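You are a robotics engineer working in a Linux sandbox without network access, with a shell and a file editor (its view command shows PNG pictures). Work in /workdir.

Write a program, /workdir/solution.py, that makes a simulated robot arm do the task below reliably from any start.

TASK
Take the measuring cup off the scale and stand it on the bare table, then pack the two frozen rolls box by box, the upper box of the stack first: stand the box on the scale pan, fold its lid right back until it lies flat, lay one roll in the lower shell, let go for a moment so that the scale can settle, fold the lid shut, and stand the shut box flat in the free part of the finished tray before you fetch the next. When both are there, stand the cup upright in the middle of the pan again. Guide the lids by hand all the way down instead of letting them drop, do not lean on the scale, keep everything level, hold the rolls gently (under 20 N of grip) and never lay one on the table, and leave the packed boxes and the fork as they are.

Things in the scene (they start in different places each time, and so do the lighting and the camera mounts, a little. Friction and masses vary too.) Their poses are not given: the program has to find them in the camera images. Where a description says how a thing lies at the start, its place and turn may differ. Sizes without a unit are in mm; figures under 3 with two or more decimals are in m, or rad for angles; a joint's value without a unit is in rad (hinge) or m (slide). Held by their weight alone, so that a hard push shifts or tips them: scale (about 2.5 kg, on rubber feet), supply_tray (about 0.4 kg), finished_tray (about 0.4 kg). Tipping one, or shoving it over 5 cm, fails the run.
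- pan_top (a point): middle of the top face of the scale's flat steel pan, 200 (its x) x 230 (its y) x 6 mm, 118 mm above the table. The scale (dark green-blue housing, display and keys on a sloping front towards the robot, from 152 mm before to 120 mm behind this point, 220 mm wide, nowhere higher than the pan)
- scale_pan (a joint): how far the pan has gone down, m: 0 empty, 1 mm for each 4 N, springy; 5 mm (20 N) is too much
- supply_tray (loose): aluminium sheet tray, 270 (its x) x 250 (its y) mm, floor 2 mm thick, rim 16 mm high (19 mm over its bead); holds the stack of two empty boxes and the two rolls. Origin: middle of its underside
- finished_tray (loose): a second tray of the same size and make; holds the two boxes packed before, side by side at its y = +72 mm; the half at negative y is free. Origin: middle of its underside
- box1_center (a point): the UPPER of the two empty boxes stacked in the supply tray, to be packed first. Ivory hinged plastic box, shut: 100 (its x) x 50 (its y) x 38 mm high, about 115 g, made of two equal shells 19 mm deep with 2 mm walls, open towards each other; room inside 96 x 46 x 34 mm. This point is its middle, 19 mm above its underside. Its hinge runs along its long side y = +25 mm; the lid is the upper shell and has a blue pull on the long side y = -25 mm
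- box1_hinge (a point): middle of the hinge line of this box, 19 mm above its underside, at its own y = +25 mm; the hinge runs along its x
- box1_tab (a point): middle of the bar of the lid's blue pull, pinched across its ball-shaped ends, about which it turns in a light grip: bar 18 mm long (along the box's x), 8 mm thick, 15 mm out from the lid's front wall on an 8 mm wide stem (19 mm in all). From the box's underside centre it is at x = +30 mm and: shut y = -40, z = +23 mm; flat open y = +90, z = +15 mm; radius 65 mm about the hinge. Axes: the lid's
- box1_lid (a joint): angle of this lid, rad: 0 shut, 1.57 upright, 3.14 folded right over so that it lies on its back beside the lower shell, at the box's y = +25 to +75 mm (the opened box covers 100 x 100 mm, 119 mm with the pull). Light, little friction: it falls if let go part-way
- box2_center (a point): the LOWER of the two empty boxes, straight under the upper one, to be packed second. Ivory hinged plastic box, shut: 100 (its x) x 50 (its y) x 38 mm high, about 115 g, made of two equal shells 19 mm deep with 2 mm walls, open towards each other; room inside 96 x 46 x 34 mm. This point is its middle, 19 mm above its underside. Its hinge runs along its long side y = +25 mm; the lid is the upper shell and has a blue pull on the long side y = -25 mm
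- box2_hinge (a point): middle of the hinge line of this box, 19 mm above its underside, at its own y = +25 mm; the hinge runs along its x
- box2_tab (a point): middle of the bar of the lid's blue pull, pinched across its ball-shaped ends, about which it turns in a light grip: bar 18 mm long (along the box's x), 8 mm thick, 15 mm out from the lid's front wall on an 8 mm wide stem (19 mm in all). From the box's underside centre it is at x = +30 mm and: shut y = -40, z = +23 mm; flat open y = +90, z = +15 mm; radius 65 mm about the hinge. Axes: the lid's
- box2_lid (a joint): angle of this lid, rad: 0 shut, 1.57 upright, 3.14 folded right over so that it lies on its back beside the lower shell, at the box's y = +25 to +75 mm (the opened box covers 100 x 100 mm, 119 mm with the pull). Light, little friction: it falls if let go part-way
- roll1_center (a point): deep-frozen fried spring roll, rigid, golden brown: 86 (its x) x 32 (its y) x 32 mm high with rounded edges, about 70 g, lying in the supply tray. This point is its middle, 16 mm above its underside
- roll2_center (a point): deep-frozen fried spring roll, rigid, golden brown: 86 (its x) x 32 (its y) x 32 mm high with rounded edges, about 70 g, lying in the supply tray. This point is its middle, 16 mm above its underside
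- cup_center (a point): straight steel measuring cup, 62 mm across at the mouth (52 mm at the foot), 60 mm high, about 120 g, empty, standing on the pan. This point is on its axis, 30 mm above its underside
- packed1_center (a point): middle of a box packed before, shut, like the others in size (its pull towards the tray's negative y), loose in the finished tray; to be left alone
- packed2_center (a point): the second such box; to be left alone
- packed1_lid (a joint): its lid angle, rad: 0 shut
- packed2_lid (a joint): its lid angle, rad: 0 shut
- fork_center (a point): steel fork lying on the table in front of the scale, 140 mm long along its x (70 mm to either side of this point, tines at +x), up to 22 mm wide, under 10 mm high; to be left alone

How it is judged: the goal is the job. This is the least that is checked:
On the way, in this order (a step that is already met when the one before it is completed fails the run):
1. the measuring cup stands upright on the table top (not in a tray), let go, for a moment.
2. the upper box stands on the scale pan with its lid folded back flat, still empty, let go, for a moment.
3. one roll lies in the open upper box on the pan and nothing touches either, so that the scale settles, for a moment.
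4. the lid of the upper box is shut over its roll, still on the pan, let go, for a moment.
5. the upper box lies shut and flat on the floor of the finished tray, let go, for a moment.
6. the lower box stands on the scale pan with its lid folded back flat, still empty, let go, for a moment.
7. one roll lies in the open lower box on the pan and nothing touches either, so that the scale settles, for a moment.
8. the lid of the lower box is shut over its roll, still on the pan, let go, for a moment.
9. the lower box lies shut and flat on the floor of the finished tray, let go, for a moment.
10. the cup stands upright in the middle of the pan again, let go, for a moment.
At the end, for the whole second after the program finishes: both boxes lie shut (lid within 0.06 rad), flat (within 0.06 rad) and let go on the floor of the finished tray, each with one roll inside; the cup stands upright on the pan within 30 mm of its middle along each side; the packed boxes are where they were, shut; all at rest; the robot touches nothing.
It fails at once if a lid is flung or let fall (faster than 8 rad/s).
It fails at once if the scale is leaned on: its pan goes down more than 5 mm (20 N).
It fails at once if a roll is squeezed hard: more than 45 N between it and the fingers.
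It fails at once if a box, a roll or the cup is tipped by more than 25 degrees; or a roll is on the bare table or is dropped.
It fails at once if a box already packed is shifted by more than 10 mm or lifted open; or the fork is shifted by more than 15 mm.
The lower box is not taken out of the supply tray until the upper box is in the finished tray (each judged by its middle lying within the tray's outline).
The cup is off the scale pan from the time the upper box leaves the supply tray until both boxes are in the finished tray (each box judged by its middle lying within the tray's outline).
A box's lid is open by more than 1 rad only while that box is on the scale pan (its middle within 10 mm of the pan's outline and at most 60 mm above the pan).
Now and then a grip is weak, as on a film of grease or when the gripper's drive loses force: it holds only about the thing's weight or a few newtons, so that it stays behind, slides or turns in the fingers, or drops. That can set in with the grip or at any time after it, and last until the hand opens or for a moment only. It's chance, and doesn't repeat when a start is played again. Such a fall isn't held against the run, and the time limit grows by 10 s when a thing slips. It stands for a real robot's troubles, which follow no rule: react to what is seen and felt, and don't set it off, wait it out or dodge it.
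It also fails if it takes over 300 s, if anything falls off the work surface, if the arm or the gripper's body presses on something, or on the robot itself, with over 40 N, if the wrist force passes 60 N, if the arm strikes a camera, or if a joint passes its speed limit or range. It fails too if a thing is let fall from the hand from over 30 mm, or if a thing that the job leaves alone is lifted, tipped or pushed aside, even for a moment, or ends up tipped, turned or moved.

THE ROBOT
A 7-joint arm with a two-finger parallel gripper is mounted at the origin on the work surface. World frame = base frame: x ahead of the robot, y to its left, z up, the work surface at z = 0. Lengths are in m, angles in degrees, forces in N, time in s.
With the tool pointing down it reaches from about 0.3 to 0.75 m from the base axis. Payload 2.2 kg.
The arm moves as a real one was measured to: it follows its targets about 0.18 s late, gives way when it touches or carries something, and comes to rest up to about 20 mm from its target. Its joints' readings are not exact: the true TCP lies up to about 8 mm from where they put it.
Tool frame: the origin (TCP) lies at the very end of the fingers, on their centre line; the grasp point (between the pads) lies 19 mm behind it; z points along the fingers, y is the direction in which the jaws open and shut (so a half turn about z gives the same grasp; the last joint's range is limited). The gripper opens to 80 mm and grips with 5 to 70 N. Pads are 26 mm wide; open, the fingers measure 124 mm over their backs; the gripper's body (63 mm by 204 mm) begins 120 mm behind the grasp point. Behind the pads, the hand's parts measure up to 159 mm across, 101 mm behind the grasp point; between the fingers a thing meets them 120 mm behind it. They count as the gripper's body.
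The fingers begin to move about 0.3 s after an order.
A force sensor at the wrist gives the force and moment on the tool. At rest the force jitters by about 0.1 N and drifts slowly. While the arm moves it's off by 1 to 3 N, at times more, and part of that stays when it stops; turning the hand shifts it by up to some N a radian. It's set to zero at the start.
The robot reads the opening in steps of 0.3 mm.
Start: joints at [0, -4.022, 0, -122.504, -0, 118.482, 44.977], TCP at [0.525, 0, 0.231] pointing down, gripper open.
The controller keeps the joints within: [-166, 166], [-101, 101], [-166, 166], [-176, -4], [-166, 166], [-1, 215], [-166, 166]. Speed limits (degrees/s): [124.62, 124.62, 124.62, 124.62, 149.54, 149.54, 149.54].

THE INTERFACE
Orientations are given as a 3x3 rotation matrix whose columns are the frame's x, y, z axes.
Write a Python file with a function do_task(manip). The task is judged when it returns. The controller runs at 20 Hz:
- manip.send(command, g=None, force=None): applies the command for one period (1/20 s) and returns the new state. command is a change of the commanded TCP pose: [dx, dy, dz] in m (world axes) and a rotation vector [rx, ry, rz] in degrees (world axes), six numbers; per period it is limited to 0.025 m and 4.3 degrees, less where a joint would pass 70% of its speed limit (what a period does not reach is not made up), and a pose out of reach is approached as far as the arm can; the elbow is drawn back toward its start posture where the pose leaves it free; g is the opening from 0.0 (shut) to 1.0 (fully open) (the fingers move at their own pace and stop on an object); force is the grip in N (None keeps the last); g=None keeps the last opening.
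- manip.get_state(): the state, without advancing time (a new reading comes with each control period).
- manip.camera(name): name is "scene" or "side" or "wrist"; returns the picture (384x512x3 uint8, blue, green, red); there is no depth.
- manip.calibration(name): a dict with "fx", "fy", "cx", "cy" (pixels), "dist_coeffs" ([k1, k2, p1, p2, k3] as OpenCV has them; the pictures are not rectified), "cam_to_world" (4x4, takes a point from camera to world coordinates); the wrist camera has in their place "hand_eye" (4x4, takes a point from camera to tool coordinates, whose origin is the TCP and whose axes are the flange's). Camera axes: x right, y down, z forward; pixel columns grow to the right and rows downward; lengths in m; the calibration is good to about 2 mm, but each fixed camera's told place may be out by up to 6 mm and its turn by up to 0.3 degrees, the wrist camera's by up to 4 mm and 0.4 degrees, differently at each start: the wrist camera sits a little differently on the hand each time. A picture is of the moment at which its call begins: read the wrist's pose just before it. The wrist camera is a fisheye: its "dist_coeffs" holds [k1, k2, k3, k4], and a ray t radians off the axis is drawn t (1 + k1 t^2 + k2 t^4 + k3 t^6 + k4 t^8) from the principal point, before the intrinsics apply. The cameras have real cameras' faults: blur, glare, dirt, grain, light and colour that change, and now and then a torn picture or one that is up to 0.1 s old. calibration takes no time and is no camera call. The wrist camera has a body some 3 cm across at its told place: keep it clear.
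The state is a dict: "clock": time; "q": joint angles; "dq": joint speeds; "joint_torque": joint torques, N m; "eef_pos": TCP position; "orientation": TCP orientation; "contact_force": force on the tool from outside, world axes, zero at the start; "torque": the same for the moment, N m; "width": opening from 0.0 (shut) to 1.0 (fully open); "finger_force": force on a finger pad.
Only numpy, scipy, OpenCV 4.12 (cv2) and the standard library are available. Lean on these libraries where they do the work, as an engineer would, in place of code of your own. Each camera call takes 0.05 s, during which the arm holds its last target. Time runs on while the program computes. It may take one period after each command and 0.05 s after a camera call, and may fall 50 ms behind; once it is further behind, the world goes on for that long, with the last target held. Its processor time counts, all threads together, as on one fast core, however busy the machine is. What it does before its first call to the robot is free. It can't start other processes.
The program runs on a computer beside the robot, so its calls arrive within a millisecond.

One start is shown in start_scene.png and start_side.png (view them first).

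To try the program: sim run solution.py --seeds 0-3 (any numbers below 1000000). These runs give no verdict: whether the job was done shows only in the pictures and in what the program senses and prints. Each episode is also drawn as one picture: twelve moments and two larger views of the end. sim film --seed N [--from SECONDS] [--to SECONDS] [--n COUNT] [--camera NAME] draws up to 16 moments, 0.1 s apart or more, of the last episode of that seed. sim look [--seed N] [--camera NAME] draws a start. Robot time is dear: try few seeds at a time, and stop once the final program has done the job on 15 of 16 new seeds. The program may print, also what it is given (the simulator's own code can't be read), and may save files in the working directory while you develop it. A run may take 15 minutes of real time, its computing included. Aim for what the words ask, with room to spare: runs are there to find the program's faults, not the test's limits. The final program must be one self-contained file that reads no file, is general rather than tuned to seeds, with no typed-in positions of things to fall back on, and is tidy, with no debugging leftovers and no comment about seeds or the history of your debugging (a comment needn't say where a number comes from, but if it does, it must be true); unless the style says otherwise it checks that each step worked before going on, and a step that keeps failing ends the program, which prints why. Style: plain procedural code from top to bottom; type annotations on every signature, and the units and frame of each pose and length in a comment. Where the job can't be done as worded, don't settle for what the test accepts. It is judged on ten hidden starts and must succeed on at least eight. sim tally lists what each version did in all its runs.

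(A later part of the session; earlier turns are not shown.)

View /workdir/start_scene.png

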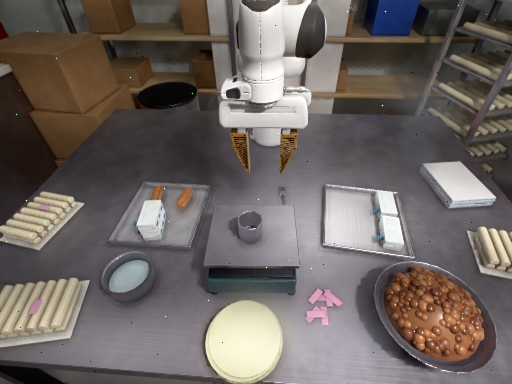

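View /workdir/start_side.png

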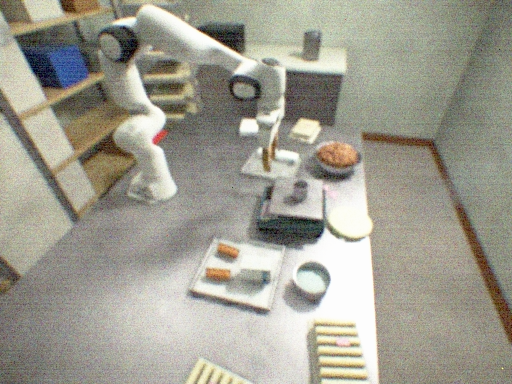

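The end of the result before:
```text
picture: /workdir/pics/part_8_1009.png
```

View /workdir/pics/part_8_1009.png

```bash
cd /workdir; sim film --seed 1000 --from 129.1 --to 133.6 --n 16 --camera wrist; sed -n 1,400p dev/part_task.py
```

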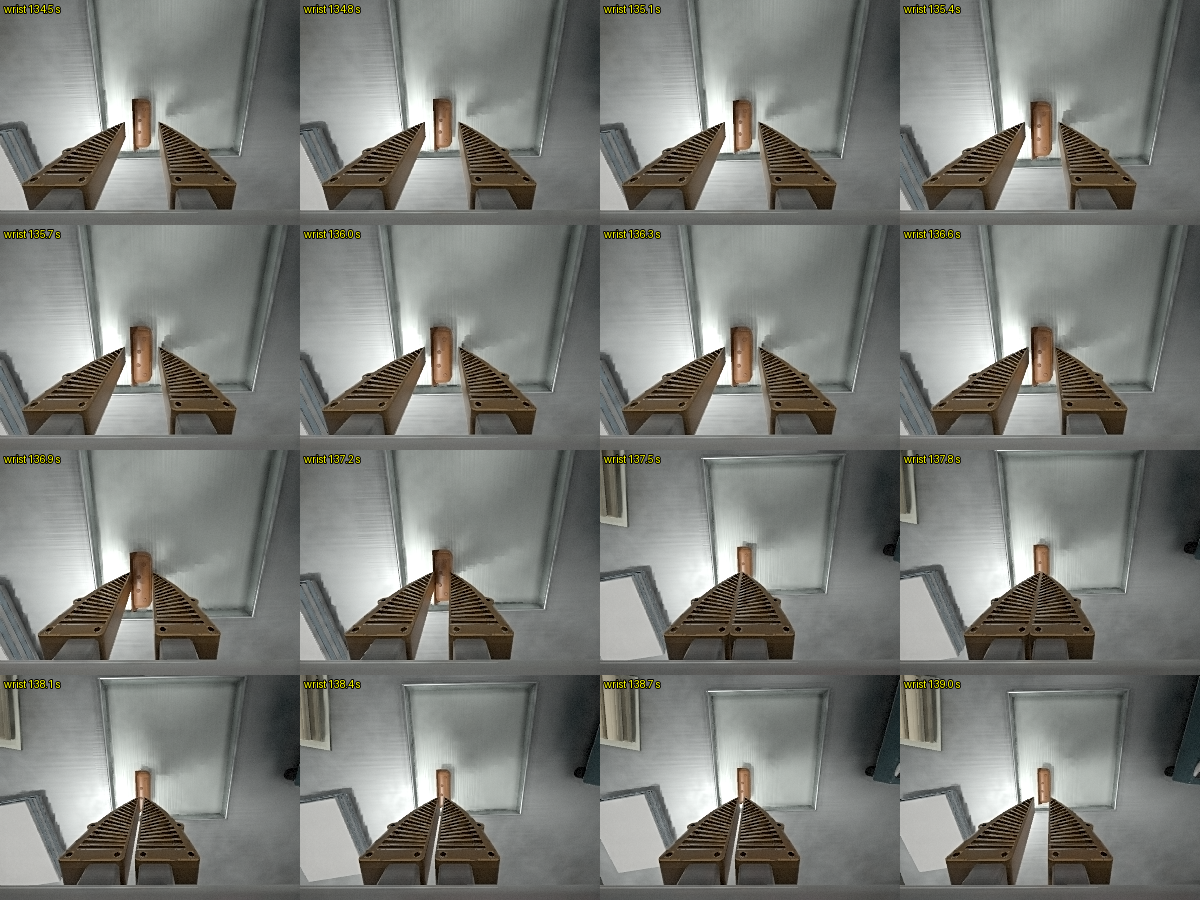

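```text
picture: /workdir/pics/part_9_1000.png


# ---------------------------------------------------------------- finding things

CLEAR_HEIGHT = 0.205      # m, world: a TCP this high passes over everything, the cup on the pan too
LOOK_RADII = (0.34, 0.70)     # m from the base axis: where the hand looks down from
SEEN = 0.5                # edge strength from which a fit is believed
SEEN_CUP = 0.33           # the same for the cup, which is grey on grey
# Where the camera looks from: shift (m) along the thing's y, and lean (rad) about its x and y.
VIEWPOINTS = [(-0.05, 0.0, 0.0), (0.0, 0.0, 0.0), (0.0, 0.0, -0.3), (0.0, 0.3, 0.2)]


def report(robot: Record, text: str) -> None:
    """Print `text` with the time."""
    print(f"{robot.state['clock']:6.1f} s  {text}")


def make_thing(kind: str, place: Array) -> Record:
    """What the program knows of a cup, box or roll at world `place`.

    `width`, `top` and the fingertips' height `hold` (both above its underside) are in m, `force`
    and `weight` in N; after a turn of `symmetry` (rad) it looks the same, 0 if it is round;
    `lid` is a box's lid angle (rad)."""
    outline, width, top, hold, force, weight, symmetry = {
        "cup": (CUP, CUP_WIDTH, CUP_HEIGHT, 0.026, 20.0, 1.2, 0.0),
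        "box": (SHUT_BOX, BOX_WIDTH, BOX_HEIGHT, 0.007, 20.0, 1.1, 2 * np.pi),
        "roll": (ROLL, ROLL_WIDTH, ROLL_WIDTH, 0.0135, 10.0, 0.7, np.pi)}[kind]
    return Record(kind=kind, place=place, outline=outline, width=width, top=top, hold=hold, force=force,
                  weight=weight, symmetry=symmetry, lid=SHUT)


def need(score: float, least: float, what: str) -> None:
    """End the program unless the `score` with which `what` was seen is at least `least`."""
    if not score >= least:
        raise GiveUp(f"cannot find {what} (score {score:.2f})")


def overview(robot: Record) -> tuple[list[Record], Record]:
    """Calibrate the wrist camera; return its views from the start and from high up, and the scene camera's."""
    start = robot.pose
    shots = [photograph(robot)]
    for forward in (-0.11, 0.03):     # m along the world's x from the start pose
        move(robot, hand_at([start[0, 3] + forward, start[1, 3], 0.41, 0.0]))
        shots.append(photograph(robot))
    told = robot.lens["hand_eye"]
    robot.lens, strength = calibrate_wrist([shot.picture for shot in shots], robot.lens)
    need(strength, 0.35, "the fingers in the wrist camera's pictures")
    correction = np.linalg.inv(told) @ robot.lens["hand_eye"]
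    wrist = [make_view(shot.picture, robot.lens, shot.pose @ correction, FULL_OPENING) for shot in shots]
    lens = robot.manip.calibration("scene")
    matrix = np.array([[lens["fx"], 0, lens["cx"]], [0, lens["fy"], lens["cy"]], [0, 0, 1]])
    picture = cv2.undistort(robot.manip.camera("scene"), matrix, np.asarray(lens["dist_coeffs"]))
    return wrist, make_view(picture, lens, lens["cam_to_world"])


def search_tray(views: Sequence[Record], tray: Array, outline: Array, z: float,
                avoid: Sequence[Area] = ()) -> tuple[Array, float]:
    """Best world place and score of `outline`, z (m) above the floor of the tray at world place `tray`."""
    return search(views, outline, beside(tray, z=TRAY_FLOOR + z), (0.13, 0.13, np.pi), 0.0025,
                  (tray, np.subtract(TRAY_HALF, 0.015)), avoid)


def find_packed(views: Sequence[Record], tray: Array) -> tuple[list[Array], float]:
    """World places and summed score of two boxes at the positive y of world place `tray`."""
    found = [search(views, SHUT_BOX, beside(tray, x, 0.072, TRAY_FLOOR), (0.02, 0.012, 0.1), 0.002)
             for x in (-0.057, 0.057)]
    return [place for place, _ in found], sum(score for _, score in found)


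def survey(robot: Record) -> Record:
    """Look over the table; return the world places of the pan and the trays, and the things to move."""
    wrist, fixed = overview(robot)
    high = wrist[1:]
    middle, reach = np.array([0.525, 0, 0, 0]), (0.225, 0.52, 0.5)     # m, m, rad, world: the arm's reach
    first, _ = search(high + [fixed], TRAY, middle, reach, 0.003)
    second, score = search(high + [fixed], TRAY, middle, reach, 0.003, None, [(first, np.add(TRAY_HALF, 0.11))])
    need(score, 0.25, "two trays")
    trays = [(tray, np.add(TRAY_HALF, 0.09)) for tray in (first, second)]
    pan, score = search(wrist + [fixed], PAN, beside(middle, z=PAN_HEIGHT), reach, 0.003, None, trays)
    need(score, 0.15, "the scale's pan")
    pan = fit(wrist, PAN, pan, (0.003, 0.003, 0.002, 0.03))[0]
    pan[2] = PAN_HEIGHT
    cup, score = search(wrist, CUP, pan, (0.12, 0.12, 0.0), 0.002, (pan, np.subtract(PAN_HALF, 0.01)))
    need(score, 0.15, "the cup")

    (roll, score), (rival, rival_score) = (search_tray(high, tray, ROLL, 0.0) for tray in (first, second))
    supply, finished, roll = (first, second, roll) if score > rival_score else (second, first, rival)
    other, score = search_tray(high, supply, ROLL, 0.0, [(roll, (0.07, 0.028))])
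    need(score, 0.3, "two rolls")
    upper, score = search_tray(high, supply, SHUT_BOX, BOX_HEIGHT)
    need(score, 0.15, "the stack of boxes")
    packed, score = find_packed(high, finished)
    turned, turned_score = find_packed(high, beside(finished, turn=np.pi))
    if turned_score > score:
        finished, packed = beside(finished, turn=np.pi), turned
    need(max(score, turned_score), 0.3, "the boxes packed before")
    return Record(pan=pan, supply=supply, finished=finished, packed=packed, views=[high[0], fixed],
                  cup=make_thing("cup", cup), rolls=[make_thing("roll", roll), make_thing("roll", other)],
                  boxes=[make_thing("box", upper), make_thing("box", beside(upper, z=-BOX_HEIGHT))])


def bare_spot(scene: Record) -> Array:
    """A world place on the table for the cup: within reach, clear of everything and free of edges."""
    xs, ys = np.arange(0.12, 0.5, 0.004), np.arange(-0.5, 0.5, 0.004)     # m, world
    points = grid_points(xs, ys, 0.0)
    scale_and_fork = (beside(scene.pan, -0.14), (0.26, 0.16))
    room = np.min([outside(*area, points) for area in
                   [(scene.supply, TRAY_HALF), (scene.finished, TRAY_HALF), scale_and_fork]], axis=0)
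    edges = edge_map(scene.views, xs, ys, 0.0)
    clutter = cv2.blur(np.hypot(edges[..., 0], edges[..., 1]), (25, 25))
    radius = np.hypot(points[..., 0], points[..., 1])
    merit = np.minimum(room, 0.085) - 0.05 * clutter - 0.1 * np.linalg.norm(points - scene.pan[:3], axis=-1)
    merit[(radius < 0.375) | (radius > 0.5) | (room < 0.05)] = -np.inf
    if not np.isfinite(merit.max()):
        raise GiveUp("there is no free spot on the table for the cup")
    return np.r_[points[np.unravel_index(merit.argmax(), merit.shape)], 0.0]


def view_from(robot: Record, goal: Array, low: float) -> Record:
    """The view from world pose `goal`, brought within LOOK_RADII; a short way is crossed at height `low` (m)."""
    goal = goal.copy()
    radius = np.linalg.norm(goal[:2, 3])
    goal[:2, 3] *= np.clip(radius, *LOOK_RADII) / radius
    far = np.linalg.norm(goal[:2, 3] - robot.path[-1][:2, 3]) > 0.16
    travel(robot, goal, CLEAR_HEIGHT if far else low)
    return photograph(robot)


def look_at(robot: Record, target: Array, yaw: float, viewpoint: Sequence[float]) -> Record:
    """The view of world point `target` (m) from one of the VIEWPOINTS, the hand turned to `yaw` (rad)."""
    shift, lean_x, lean_y = viewpoint
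    above = max(0.07, PAN_HEIGHT + 0.025 - target[2]) + 0.1 * np.hypot(lean_x, lean_y)     # m
    frame = pose_of([*target, yaw]) @ changed(np.eye(4), np.array([0, 0, 0, lean_x, lean_y, 0]))
    return view_from(robot, frame @ hand_at([-0.062, shift, above, 0.0]), target[2] + 0.025)


def locate(views: Sequence[Record], outline: Array, guess: Array, reach: float, turn: float) -> tuple[Array, float]:
    """World place and edge strength of `outline` within `reach` (m) and `turn` (rad) of place `guess`."""
    place, _ = search(views, outline, guess, (reach, reach, turn), 0.0015)
    place, strength = fit(views, outline, place, (0.003, 0.003, 0.002, 0.04 if turn else 1e-4))
    place[2] = guess[2]
    return place, strength


def inspect(robot: Record, outlines: Sequence[Array], guess: Array, yaw: float,
            reach: float, turn: float) -> tuple[int, Array, list[Record]]:
    """Look closely for one of `outlines` within `reach` (m) and `turn` (rad) of world place `guess`.

    The hand is turned to `yaw` (rad). Returns which outline is there, its place, and the views."""
    corners = outlines[0][:, :3]
    low, high = corners.min(axis=0), corners.max(axis=0)
    target = apply(pose_of(guess), [*(low + high)[:2] / 2, high[2]])
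    views = [look_at(robot, target, yaw, VIEWPOINTS[0])]
    for viewpoint in VIEWPOINTS[1:]:
        views.append(look_at(robot, target, yaw, viewpoint))
        places, strengths = zip(*(locate(views, outline, guess, reach, turn) for outline in outlines))
        best = int(np.argmax(strengths))
        if strengths[best] >= (SEEN_CUP if outlines[best] is CUP else SEEN):
            return best, places[best], views
    raise Setback("it is not to be seen where it should be")


def measure(robot: Record, thing: Record) -> None:
    """Measure thing.place (world) from close by, the hand turned as for gripping it."""
    turn = 0.3 if thing.symmetry else 0.0
    thing.place = inspect(robot, [thing.outline], thing.place, hand_yaw(thing.place[3]), 0.02, turn)[1]


def measure_box(robot: Record, box: Record, angles: Sequence[float], for_pull: bool) -> list[Record]:
    """Measure box.place (world) and which of `angles` (rad, likeliest first) box.lid has; return the views.

    The hand is turned as for pinching the pull, or else as for gripping the box."""
    yaw = hand_yaw(box.place[3] + (np.pi / 2 if for_pull else 0.0))
    best, box.place, views = inspect(robot, [BOXES[angle] for angle in angles], box.place, yaw, 0.03, 0.5)
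    box.lid = angles[best]
    return views


def find_again(robot: Record, scene: Record, thing: Record) -> None:
    """Search from high up around thing.place (world), on every surface that it may have come to rest on."""
    x, y = thing.place[:2]
    views = [view_from(robot, hand_at([x + dx, y + dy, 0.33, 0.0]), CLEAR_HEIGHT)
             for dx, dy in ((-0.10, -0.04), (0.0, 0.04))]     # m, world axes
    others = [other.place for other in scene.boxes + scene.rolls if other.kind == thing.kind and other is not thing]
    others += scene.packed if thing.kind == "box" else []
    pan = (scene.pan, PAN_HALF)
    surfaces = [(TRAY_FLOOR, None, [pan]), (PAN_HEIGHT, pan, [])]     # height, area it lies in, areas it does not
    if thing is scene.boxes[0]:
        surfaces.append((TRAY_FLOOR + BOX_HEIGHT, (scene.boxes[1].place, (0.05, 0.025)), []))
    place, strength = thing.place, 0.0
    for z, inside, avoid in surfaces:
        avoid += [(other, (0.07, 0.8 * thing.width)) for other in others if abs(other[2] - z) < 0.01]
        for _ in range(2):     # the two best candidates
            found, score = search(views, thing.outline, np.array([x, y, z, 0.0]), (0.2, 0.2, thing.symmetry / 2),
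                                  0.0025, inside, avoid)
            if score > 0:
                avoid.append((found, (0.02, 0.02)))
                found, score = locate(views, thing.outline, found, 0.003, 0.06 if thing.symmetry else 0.0)
                if score > strength:
                    place, strength = found, score
    if strength < 0.25:
        raise Setback("it is lost from sight")
    if place[2] == TRAY_FLOOR and min(outside(tray, TRAY_HALF, place) for tray in (scene.supply, scene.finished)) > 0:
        place[2] = 0.0
    if thing.kind == "cup" and place[2] < PAN_HEIGHT and abs(within(scene.pan, place)[0]) < 0.16:
        place[3] = scene.pan[3] + np.pi / 2     # beside the scale, the jaws open along its side
    thing.place = place


# ---------------------------------------------------------------- handling things

TRIES = 4
SHELL_STOP = 0.0115       # m above the shell's floor: any deeper, the tapering fingers wedge between its walls
PINCH_FORCE = 1.5         # N: in a firmer pinch the pull may not turn, and the lid drags the box along
PINCH_OPENING = 0.0153    # m: about where the soft pads press the pull with that force
PINCH_DEPTH = 0.005       # m from the fingertips to the pull's bar
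PINCH_OFFSET = 0.0012     # m by which the pads' middle keeps farther from the lid's wall than the bar is
FOLD_LEAN = 0.78          # rad: the hand leans with the lid, so that the pads' corners miss its wall


def back_off(robot: Record) -> None:
    """After a setback: set down whatever is still held, let go and withdraw upwards."""
    try:
        halt(robot)
        if robot.held is not None:
            touch_down(robot, 0.0, 0.0, 1.4)
    except Setback:
        halt(robot)
    release(robot, min(robot.opening + 0.006, FULL_OPENING))
    move(robot, raised(robot.path[-1], robot.pose[2, 3] + 0.05), 0.1, 25.0)
    release(robot, FULL_OPENING)


def pick_up(robot: Record, thing: Record) -> Array:
    """Grip `thing` across its middle; return the hand's place in the thing's frame."""
    place, yaw = thing.place, hand_yaw(thing.place[3])
    goal = hand_at([place[0], place[1], place[2] + thing.hold, yaw])
    open_to(robot, thing.width + 0.018)
    move(robot, raised(goal, place[2] + thing.top + 0.012))
    settle(robot, 0.0015)
    try:
        move(robot, goal, 0.06, 5.0)
    except Setback:
        if robot.pose[2, 3] > place[2] + thing.top - 0.011:     # a little short is still deep enough
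            raise
        move(robot, raised(goal, robot.pose[2, 3] + 0.002))
    settle(robot)
    grip(robot, thing.width, thing.force)
    robot.load = thing.weight
    along, _, up = within(place, robot.pose[:3, 3])
    return np.array([along, 0.0, up, yaw - place[3]])


def carry(robot: Record, thing: Record, hold: Array, target: Array) -> None:
    """Carry `thing`, held with the hand at `hold` in its frame, to world place `target` and let go."""
    goal = beside(target, *hold)
    if abs(wrap(goal[3] - hand_yaw(goal[3]))) > 1:     # out of the wrist's range: end for end will do
        target = beside(target, turn=np.pi)
        goal = beside(target, *hold)
    start = robot.path[-1]
    height = PAN_HEIGHT + hold[2] + (0.045 if thing.kind == "roll" else 0.03)     # m, world: clears the scale
    try:
        move(robot, raised(start, height))
        if grip_is_weak(robot):
            move(robot, raised(start, start[2, 3] + 0.025), 0.15, 5.0)
            raise Setback("the grip has gone weak")
        travel(robot, hand_at(goal + [0, 0, 0.035, 0]), height)
        settle(robot, 0.001)
        if thing.kind == "roll":
            touch_down(robot, goal[2], goal[2] - target[2] - SHELL_STOP, 1.4)
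        elif not touch_down(robot, goal[2], 0.012, 1.8):
            raise Setback("nothing bore it where it should stand")
    except Setback:
        thing.place[:2] = robot.pose[:2, 3]
        raise
    thing.place = target.copy()
    release(robot, ROLL_WIDTH + 0.002 if thing.kind == "roll" else thing.width + 0.012)
    if thing.kind == "roll" and robot.state["finger_force"] > 1.0:     # the fingers' backs press on the shell
        release(robot, ROLL_WIDTH + 0.0005)
    move(robot, raised(robot.path[-1], max(target[2] + thing.top + 0.015, robot.pose[2, 3] + 0.03)), 0.1)
    open_to(robot, FULL_OPENING)


def has_arrived(robot: Record, thing: Record, target: Array, into: Record | None) -> bool:
    """Look whether `thing` rests at world place `target`, or in the lower shell of box `into` if given."""
    if into is not None:
        views = measure_box(robot, into, (FLAT, SHUT), True)
        place, strength = locate(views, ROLL, beside(into.place, z=BOX_FLOOR), 0.02, 0.3)
        target, half = into.place, (0.0065, 0.009)     # m, box frame
        if strength < 0.7 * SEEN:     # the shell shades it
            return False
        thing.place = place
    elif thing.kind == "box" and target[2] == PAN_HEIGHT:
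        measure_box(robot, thing, (SHUT, FLAT), True)
        half = (0.015, 0.015)
    else:
        measure(robot, thing)
        half = (0.010, 0.010)
    square = not thing.symmetry or abs(wrap(thing.place[3] - target[3], np.pi)) < 0.2
    return bool(square and outside(target, half, thing.place) < 0)


def transfer(robot: Record, scene: Record, thing: Record, target: Array,
             into: Record | None = None, measured: bool = False) -> None:
    """Move `thing` to world place `target`, which is in the open box `into` if that is given.

    `measured` says that thing.place comes from a close look just taken."""
    for attempt in range(TRIES):
        try:
            if attempt:
                if into is not None:
                    measure_box(robot, into, (FLAT,), False)
                    target = beside(into.place, z=BOX_FLOOR)
                find_again(robot, scene, thing)
                if np.linalg.norm((thing.place - target)[:3]) < 0.012 and has_arrived(robot, thing, target, into):
                    return
            if attempt or not measured:
                measure(robot, thing)
            carry(robot, thing, pick_up(robot, thing), target)
            if has_arrived(robot, thing, target, into):
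                return
            raise Setback("it has come to rest away from its place")
        except Setback as reason:
            report(robot, f"moving the {thing.kind}: {reason}")
            back_off(robot)
    raise GiveUp(f"the {thing.kind} could not be moved in {TRIES} tries")


def pull_position(box: Array, angle: float) -> Array:
    """World position (m) of the pull's bar for a box at world place `box`, its lid open by `angle` (rad)."""
    return apply(pose_of(box), HINGE + Rotation.from_rotvec([-angle, 0, 0]).apply(PULL_ARM))


def swing_pose(box: Array, start: float, end: float, share: float) -> Array:
    """The hand's world pose when `share` of the lid's way from angle `start` to `end` (rad) is done.

    `box` is the box's world place."""
    along, across = pose_of(box)[:3, :2].T
    lean = -np.sign(end - start) * FOLD_LEAN * share * along
    bar_to_tcp = -np.sign(end - start) * PINCH_OFFSET * across - [0, 0, PINCH_DEPTH]
    position = pull_position(box, start + share * (end - start)) + Rotation.from_rotvec(lean).apply(bar_to_tcp)
    return changed(hand_at([*position, hand_yaw(box[3] + np.pi / 2)]), np.r_[0, 0, 0, lean])


def swing_lid(robot: Record, box: Array, start: float, end: float) -> None:
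    """Lead the lid of the box at world place `box` from angle `start` until it rests at `end` (rad)."""
    at_pull = swing_pose(box, start, end, 0.0)
    open_to(robot, PULL_LENGTH + 0.016)
    move(robot, raised(at_pull, max(box[2] + BOX_HEIGHT + 0.008, at_pull[2, 3] + 0.02)))
    settle(robot, 0.001)
    move(robot, at_pull, 0.05, 5.0)
    settle(robot, 0.0005)
    pinch(robot, PINCH_OPENING, PINCH_FORCE)
    sweep(robot, [swing_pose(box, start, end, 0.975 * share) for share in ease(4.0)], 8.0)
    settle(robot, 0.0015)
    touch_down(robot, swing_pose(box, start, end, 1.0)[2, 3], 0.006, 1.2)
    release(robot, PULL_LENGTH + 0.014)
    move(robot, robot.path[-1] @ pose_of([0, 0, -0.022, 0]), 0.05)
    move(robot, hand_at([*robot.path[-1][:2, 3], box[2] + 0.07, hand_yaw(box[3] + np.pi / 2)]))
    open_to(robot, FULL_OPENING)


def pull_is_down(views: Sequence[Record], box: Array) -> bool:
    """Whether the pull shows at the height at which a shut lid has it, for the box at world place `box`."""
    place, strength = fit(views, SHUT_PULL, box, (0.003, 0.003, 0.006, 1e-4))
    return bool(strength > 0.3 and place[2] - box[2] < 0.0055)


def fold_lid(robot: Record, box: Record, goal: float) -> None:
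    """Fold the lid of `box`, which has just been measured, to `goal` (SHUT or FLAT), and see that it is so."""
    for attempt in range(TRIES):
        try:
            if attempt:
                measure_box(robot, box, sorted(BOXES, key=lambda angle: abs(angle - np.pi / 2)), True)
            if box.lid != goal:
                swing_lid(robot, box.place, box.lid, goal)
            views = measure_box(robot, box, (goal, FLAT - goal), False)
            if box.lid != goal:
                raise Setback("it has not gone over")
            if goal == SHUT and not pull_is_down(views, box.place):
                raise Setback("it stands ajar")
            return
        except Setback as reason:
            report(robot, f"folding the lid: {reason}")
            back_off(robot)
    raise GiveUp(f"the lid could not be folded in {TRIES} tries")


# ---------------------------------------------------------------- the job

def packing_place(pan: Array) -> Array:
    """World place for a box on the pan at world place `pan`, leaving room for the open lid.

    The hinge line points at the robot, so that the hand leaning to either side stays within reach."""
    hinge = beside(pan, -0.028)
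    hinge[3] += np.clip(wrap(np.arctan2(hinge[1], hinge[0]) - pan[3]), -0.3, 0.3)
    return beside(hinge, y=-HINGE[1])


def pack(robot: Record, scene: Record, box: Record, slot: Array) -> None:
```

View /workdir/pics/part_9_1000.png

```bash
cd /workdir; sim run solution.py --seeds 1012-1015 | tee dev/acc4.txt | grep -v -e 'cup on the' -e 'box on the pan' -e 'lid open' -e 'roll in the' -e 'lid shut' -e 'box in the fin' -e printed; sim tally | tail -1
```

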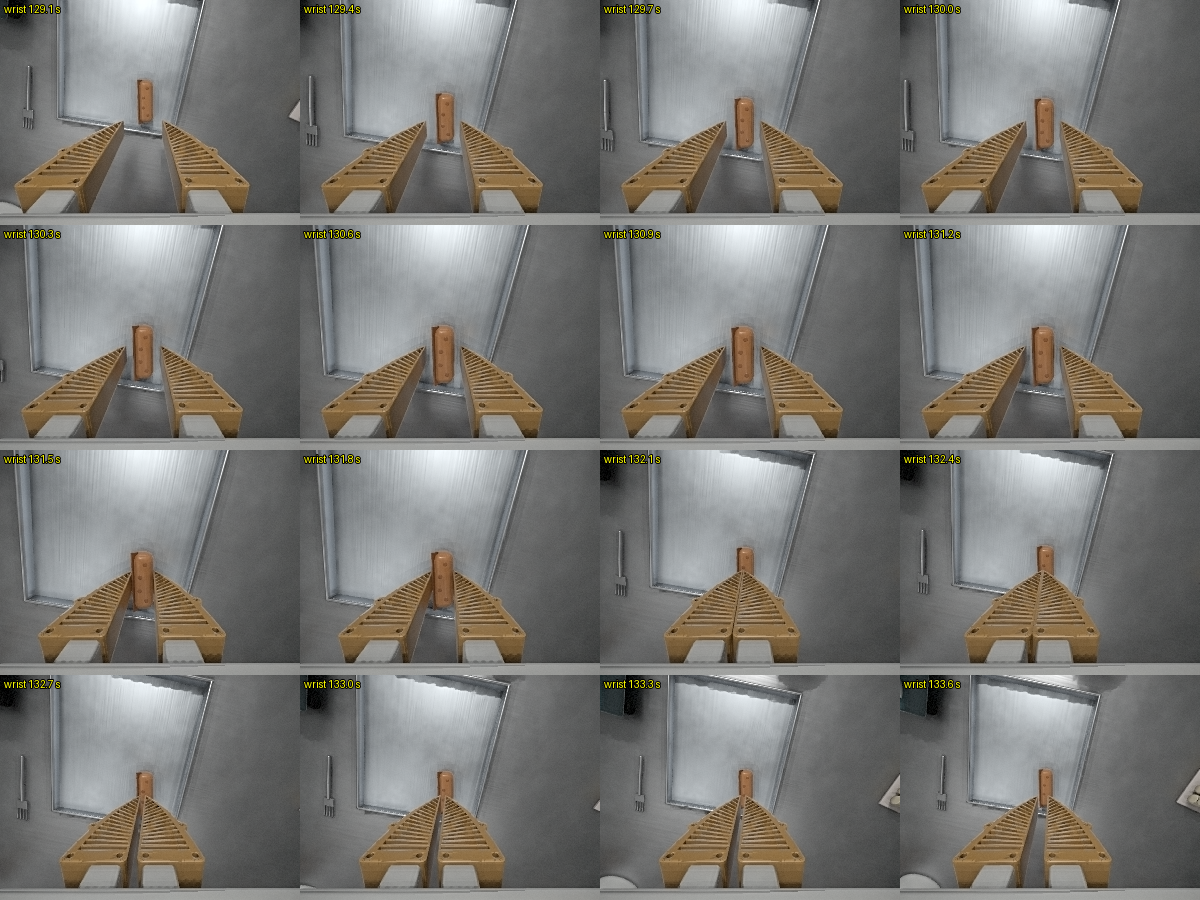

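```text
seed 1012: ran (193.73 s, 0.88 s of it while the program computed)
  peaks (forces smoothed over 0.04 s; joint_speed as a share of its limit): {'wrist_N': 3.46, 'joint_speed': 0.55}
     192.3 s  cup back on the pan: done
seed 1013: ran (191.04 s, 0.99 s of it while the program computed)
  peaks (forces smoothed over 0.04 s; joint_speed as a share of its limit): {'wrist_N': 3.15, 'joint_speed': 0.52}
     189.6 s  cup back on the pan: done
seed 1014: ran (187.72 s, 0.92 s of it while the program computed)
  peaks (forces smoothed over 0.04 s; joint_speed as a share of its limit): {'wrist_N': 3.26, 'joint_speed': 0.48}
     186.3 s  cup back on the pan: done
seed 1015: ran (190.48 s, 0.78 s of it while the program computed)
  peaks (forces smoothed over 0.04 s; joint_speed as a share of its limit): {'wrist_N': 3.14, 'joint_speed': 0.52}
     189.1 s  cup back on the pan: done
seed 1012 drawn, picture: /workdir/pics/film_39_1012.png
seed 1013 drawn, picture: /workdir/pics/film_39_1013.png
seed 1014 drawn, picture: /workdir/pics/film_39_1014.png
seed 1015 drawn, picture: /workdir/pics/film_39_1015.png
4 run
version 14, solution.py as it stands: 16 runs, on seeds 1000-1015; peak wrist force 4 N, highest fall 2 mm, largest shift of a thing to be left alone 0 mm
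```

View /workdir/pics/film_39_1012.png

View /workdir/pics/film_39_1013.png

View /workdir/pics/film_39_1014.png

View /workdir/pics/film_39_1015.png

```bash
cd /workdir; grep -n -i -E 'seed|debug|open\(|pickle|np\.load|imwrite|TODO' solution.py; grep -n -E '^(import|from)' solution.py; wc -l solution.py; tail -50 solution.py; grep -h 'ran (' dev/acc*.txt; grep -h wrist_N dev/acc*.txt | sed 's/.*{//' | sort | tail -2
```

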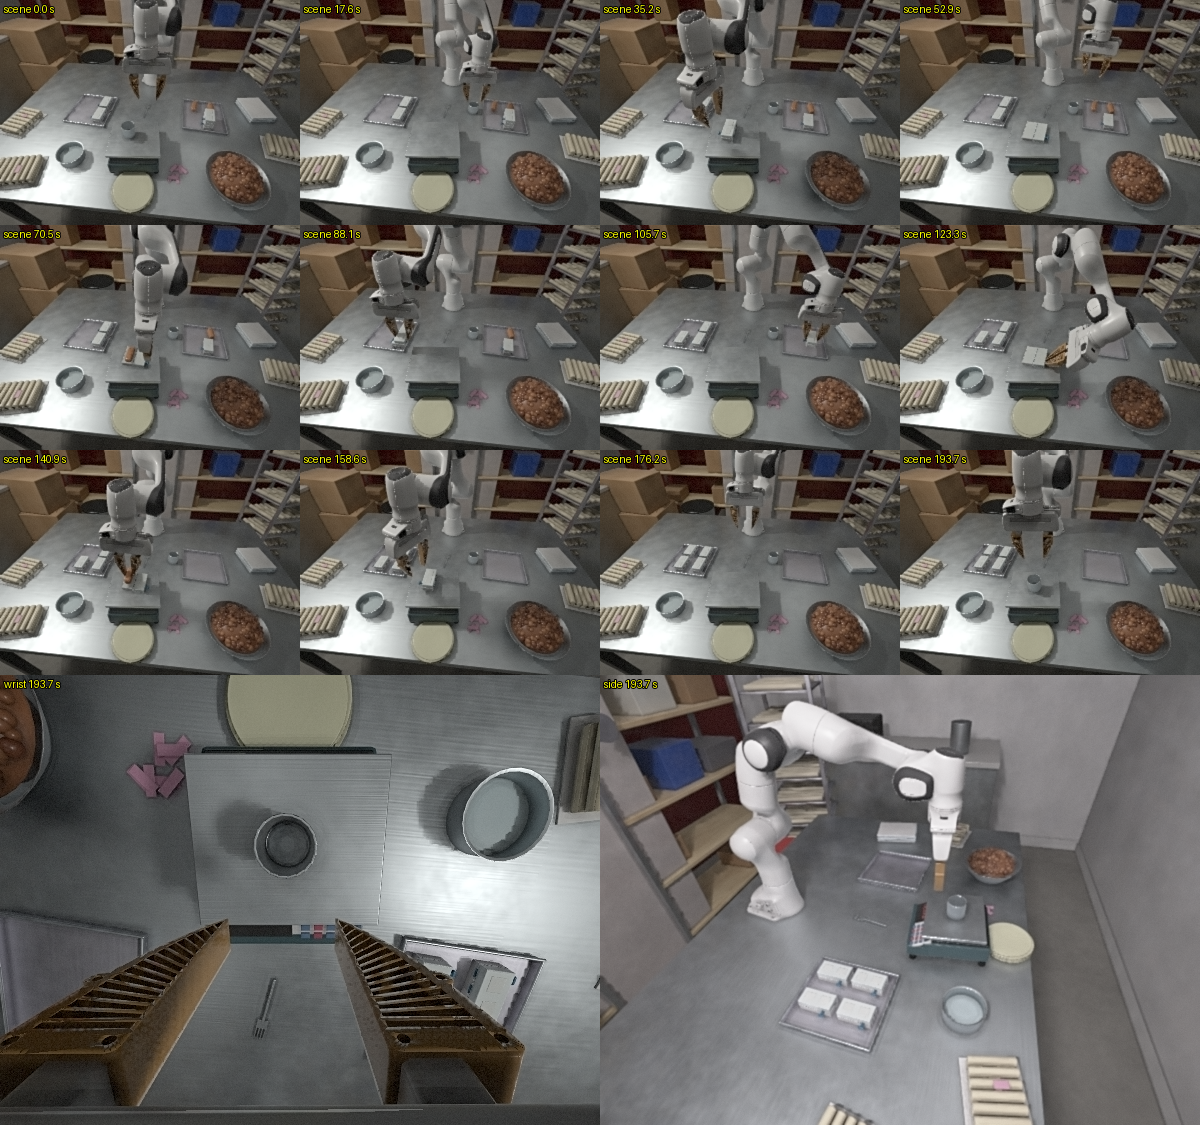

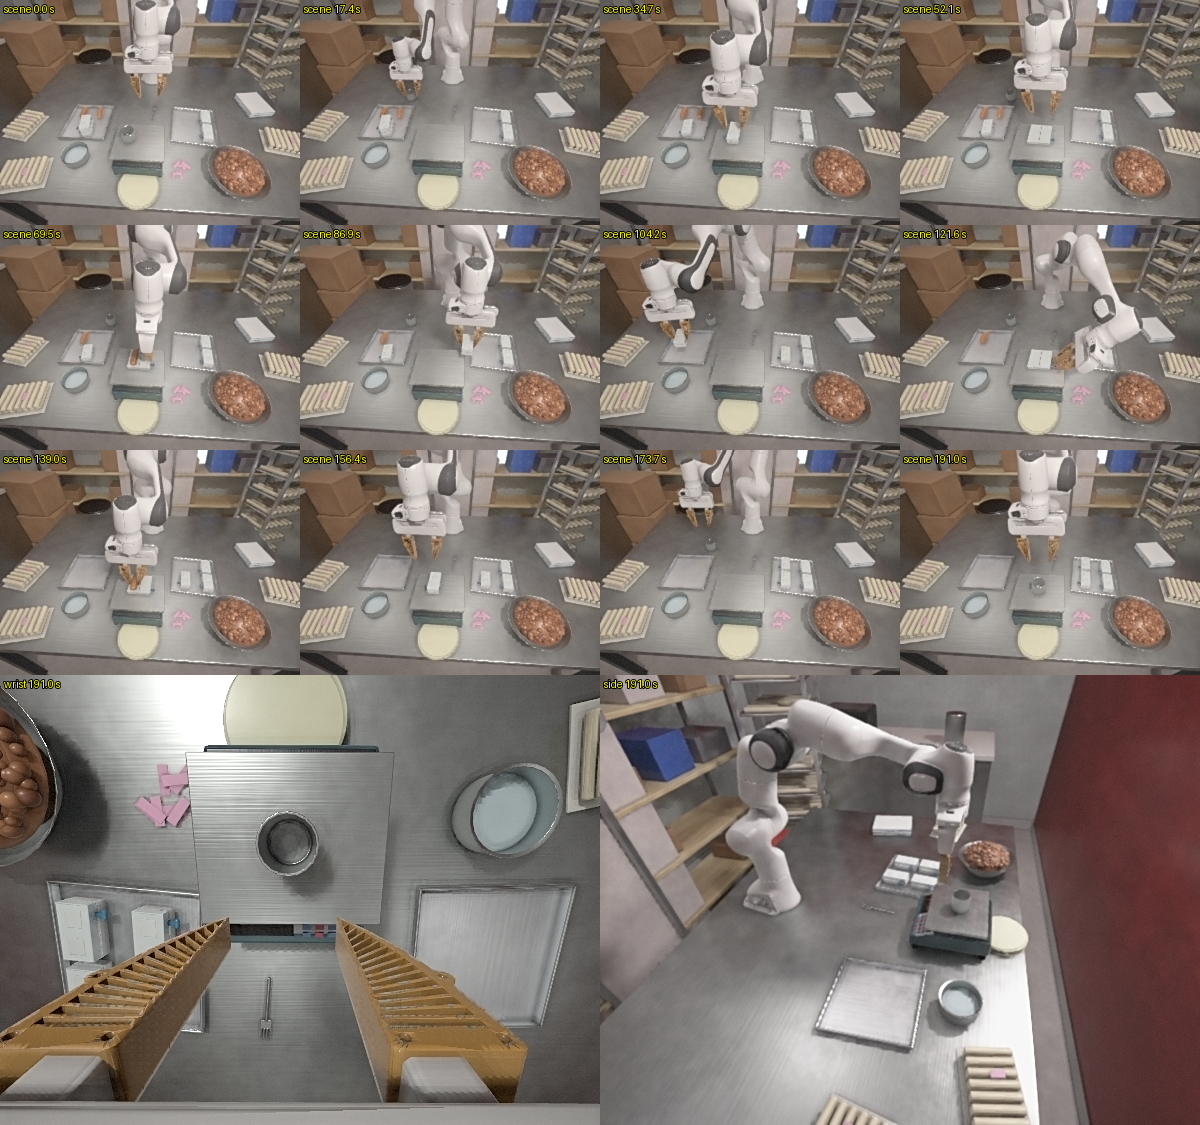

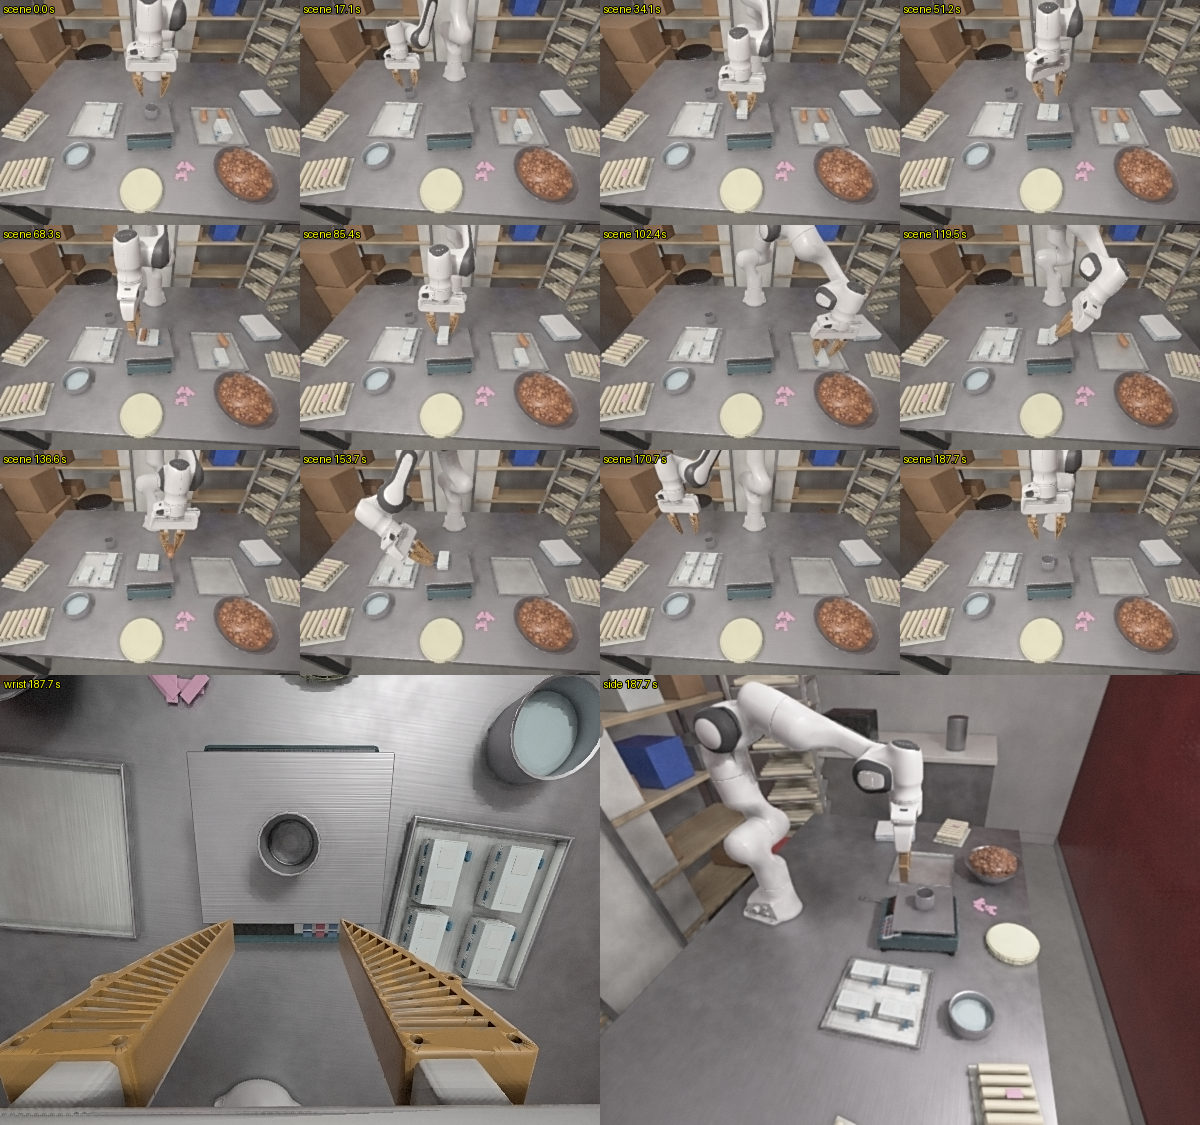

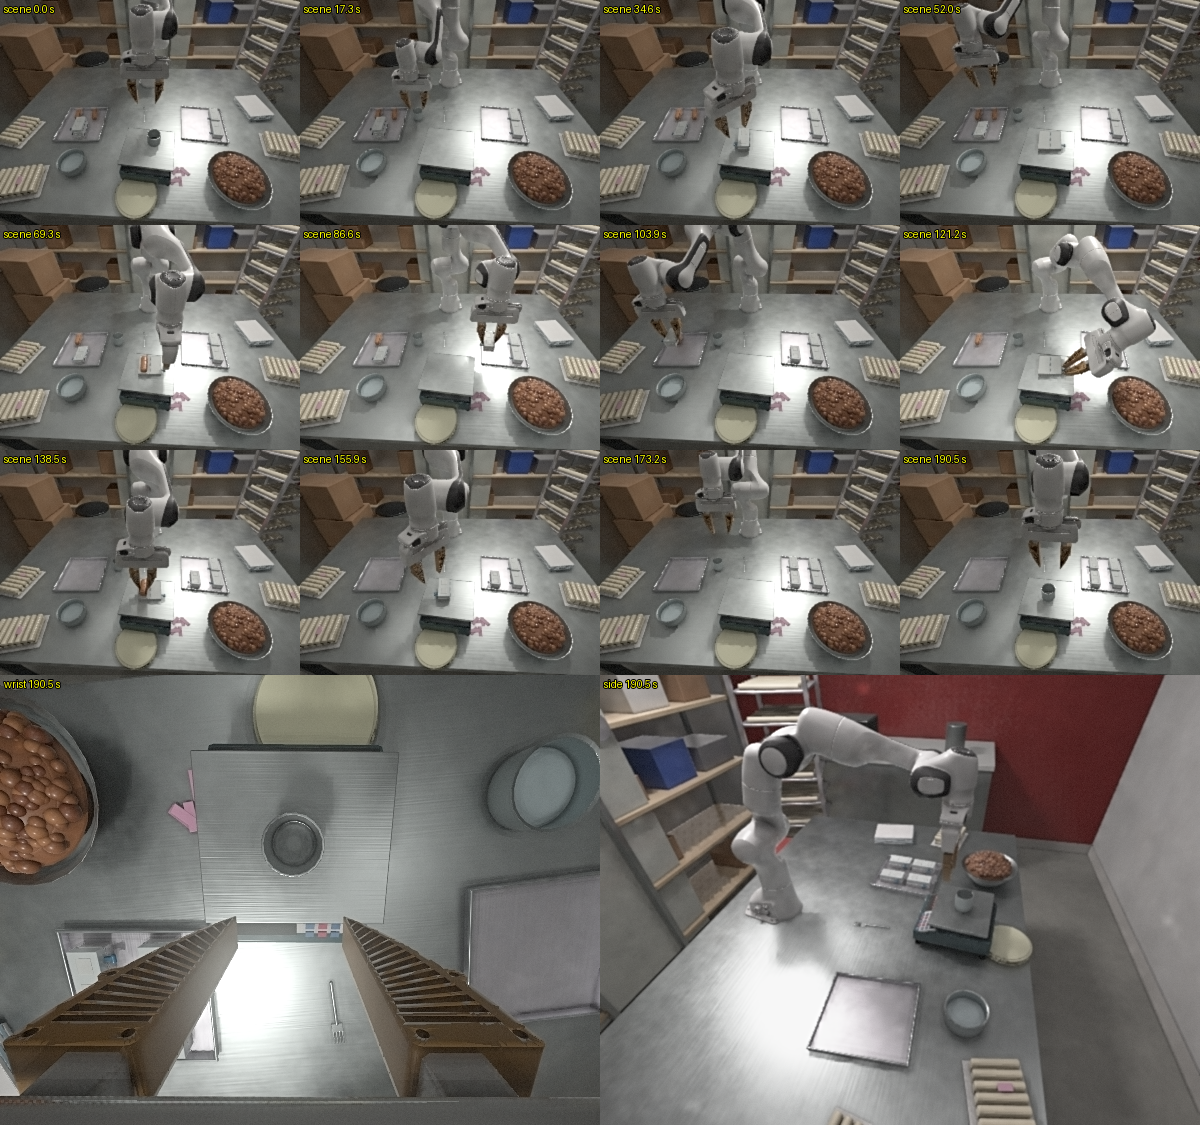

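```text
11:from types import SimpleNamespace
12:from typing import Any, Sequence
14:import cv2
15:import numpy as np
16:from scipy.ndimage import gaussian_filter1d, uniform_filter1d
17:from scipy.spatial.transform import Rotation
989 solution.py
                raise Setback("it has not gone over")
            if goal == SHUT and not pull_is_down(views, box.place):
                raise Setback("it stands ajar")
            return
        except Setback as reason:
            report(robot, f"folding the lid: {reason}")
            back_off(robot)
    raise GiveUp(f"the lid could not be folded in {TRIES} tries")


# ---------------------------------------------------------------- the job

def packing_place(pan: Array) -> Array:
    """World place for a box on the pan at world place `pan`, leaving room for the open lid.

    The hinge line points at the robot, so that the hand leaning to either side stays within reach."""
    hinge = beside(pan, -0.028)
    hinge[3] += np.clip(wrap(np.arctan2(hinge[1], hinge[0]) - pan[3]), -0.3, 0.3)
    return beside(hinge, y=-HINGE[1])


def pack(robot: Record, scene: Record, box: Record, slot: Array) -> None:
    """Pack the next roll into `box` on the scale and stand the box at world place `slot`."""
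    transfer(robot, scene, box, packing_place(scene.pan))
    report(robot, "box on the pan")
    fold_lid(robot, box, FLAT)
    report(robot, "lid open")
    roll = scene.rolls.pop(0)
    transfer(robot, scene, roll, beside(box.place, z=BOX_FLOOR), into=box)
    box.weight += roll.weight
    report(robot, "roll in the box")
    fold_lid(robot, box, SHUT)
    report(robot, "lid shut")
    transfer(robot, scene, box, slot, measured=True)
    report(robot, "box in the finished tray")


def do_task(manip: Any) -> None:
    """Clear the scale, pack both rolls, and put the cup back."""
    robot = connect(manip)
    try:
        scene = survey(robot)
        transfer(robot, scene, scene.cup, bare_spot(scene))
        report(robot, "cup on the table")
        for box, x in zip(scene.boxes, (0.062, -0.062)):     # m, finished tray's frame, in its free half
            pack(robot, scene, box, beside(scene.finished, x, -0.044, TRAY_FLOOR))
        transfer(robot, scene, scene.cup, scene.pan)
        report(robot, "cup back on the pan: done")
    except (GiveUp, Setback) as reason:
        report(robot, f"stopped: {reason}")
seed 1000: ran (204.08 s, 0.88 s of it while the program computed)
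seed 1001: ran (190.47 s, 0.92 s of it while the program computed)
seed 1002: ran (190.22 s, 0.88 s of it while the program computed)
seed 1003: ran (186.56 s, 0.91 s of it while the program computed)
seed 1004: ran (191.67 s, 0.97 s of it while the program computed)
seed 1005: ran (188.03 s, 0.88 s of it while the program computed)
seed 1006: ran (190.22 s, 0.97 s of it while the program computed)
seed 1007: ran (187.7 s, 0.85 s of it while the program computed)
seed 1008: ran (187.84 s, 0.84 s of it while the program computed)
seed 1009: ran (208.65 s, 1.0 s of it while the program computed)
seed 1010: ran (187.83 s, 0.83 s of it while the program computed)
seed 1011: ran (188.78 s, 0.83 s of it while the program computed)
seed 1012: ran (193.73 s, 0.88 s of it while the program computed)
seed 1013: ran (191.04 s, 0.99 s of it while the program computed)
seed 1014: ran (187.72 s, 0.92 s of it while the program computed)
seed 1015: ran (190.48 s, 0.78 s of it while the program computed)
'wrist_N': 3.46, 'joint_speed': 0.55}
'wrist_N': 3.77, 'joint_speed': 0.47}
```

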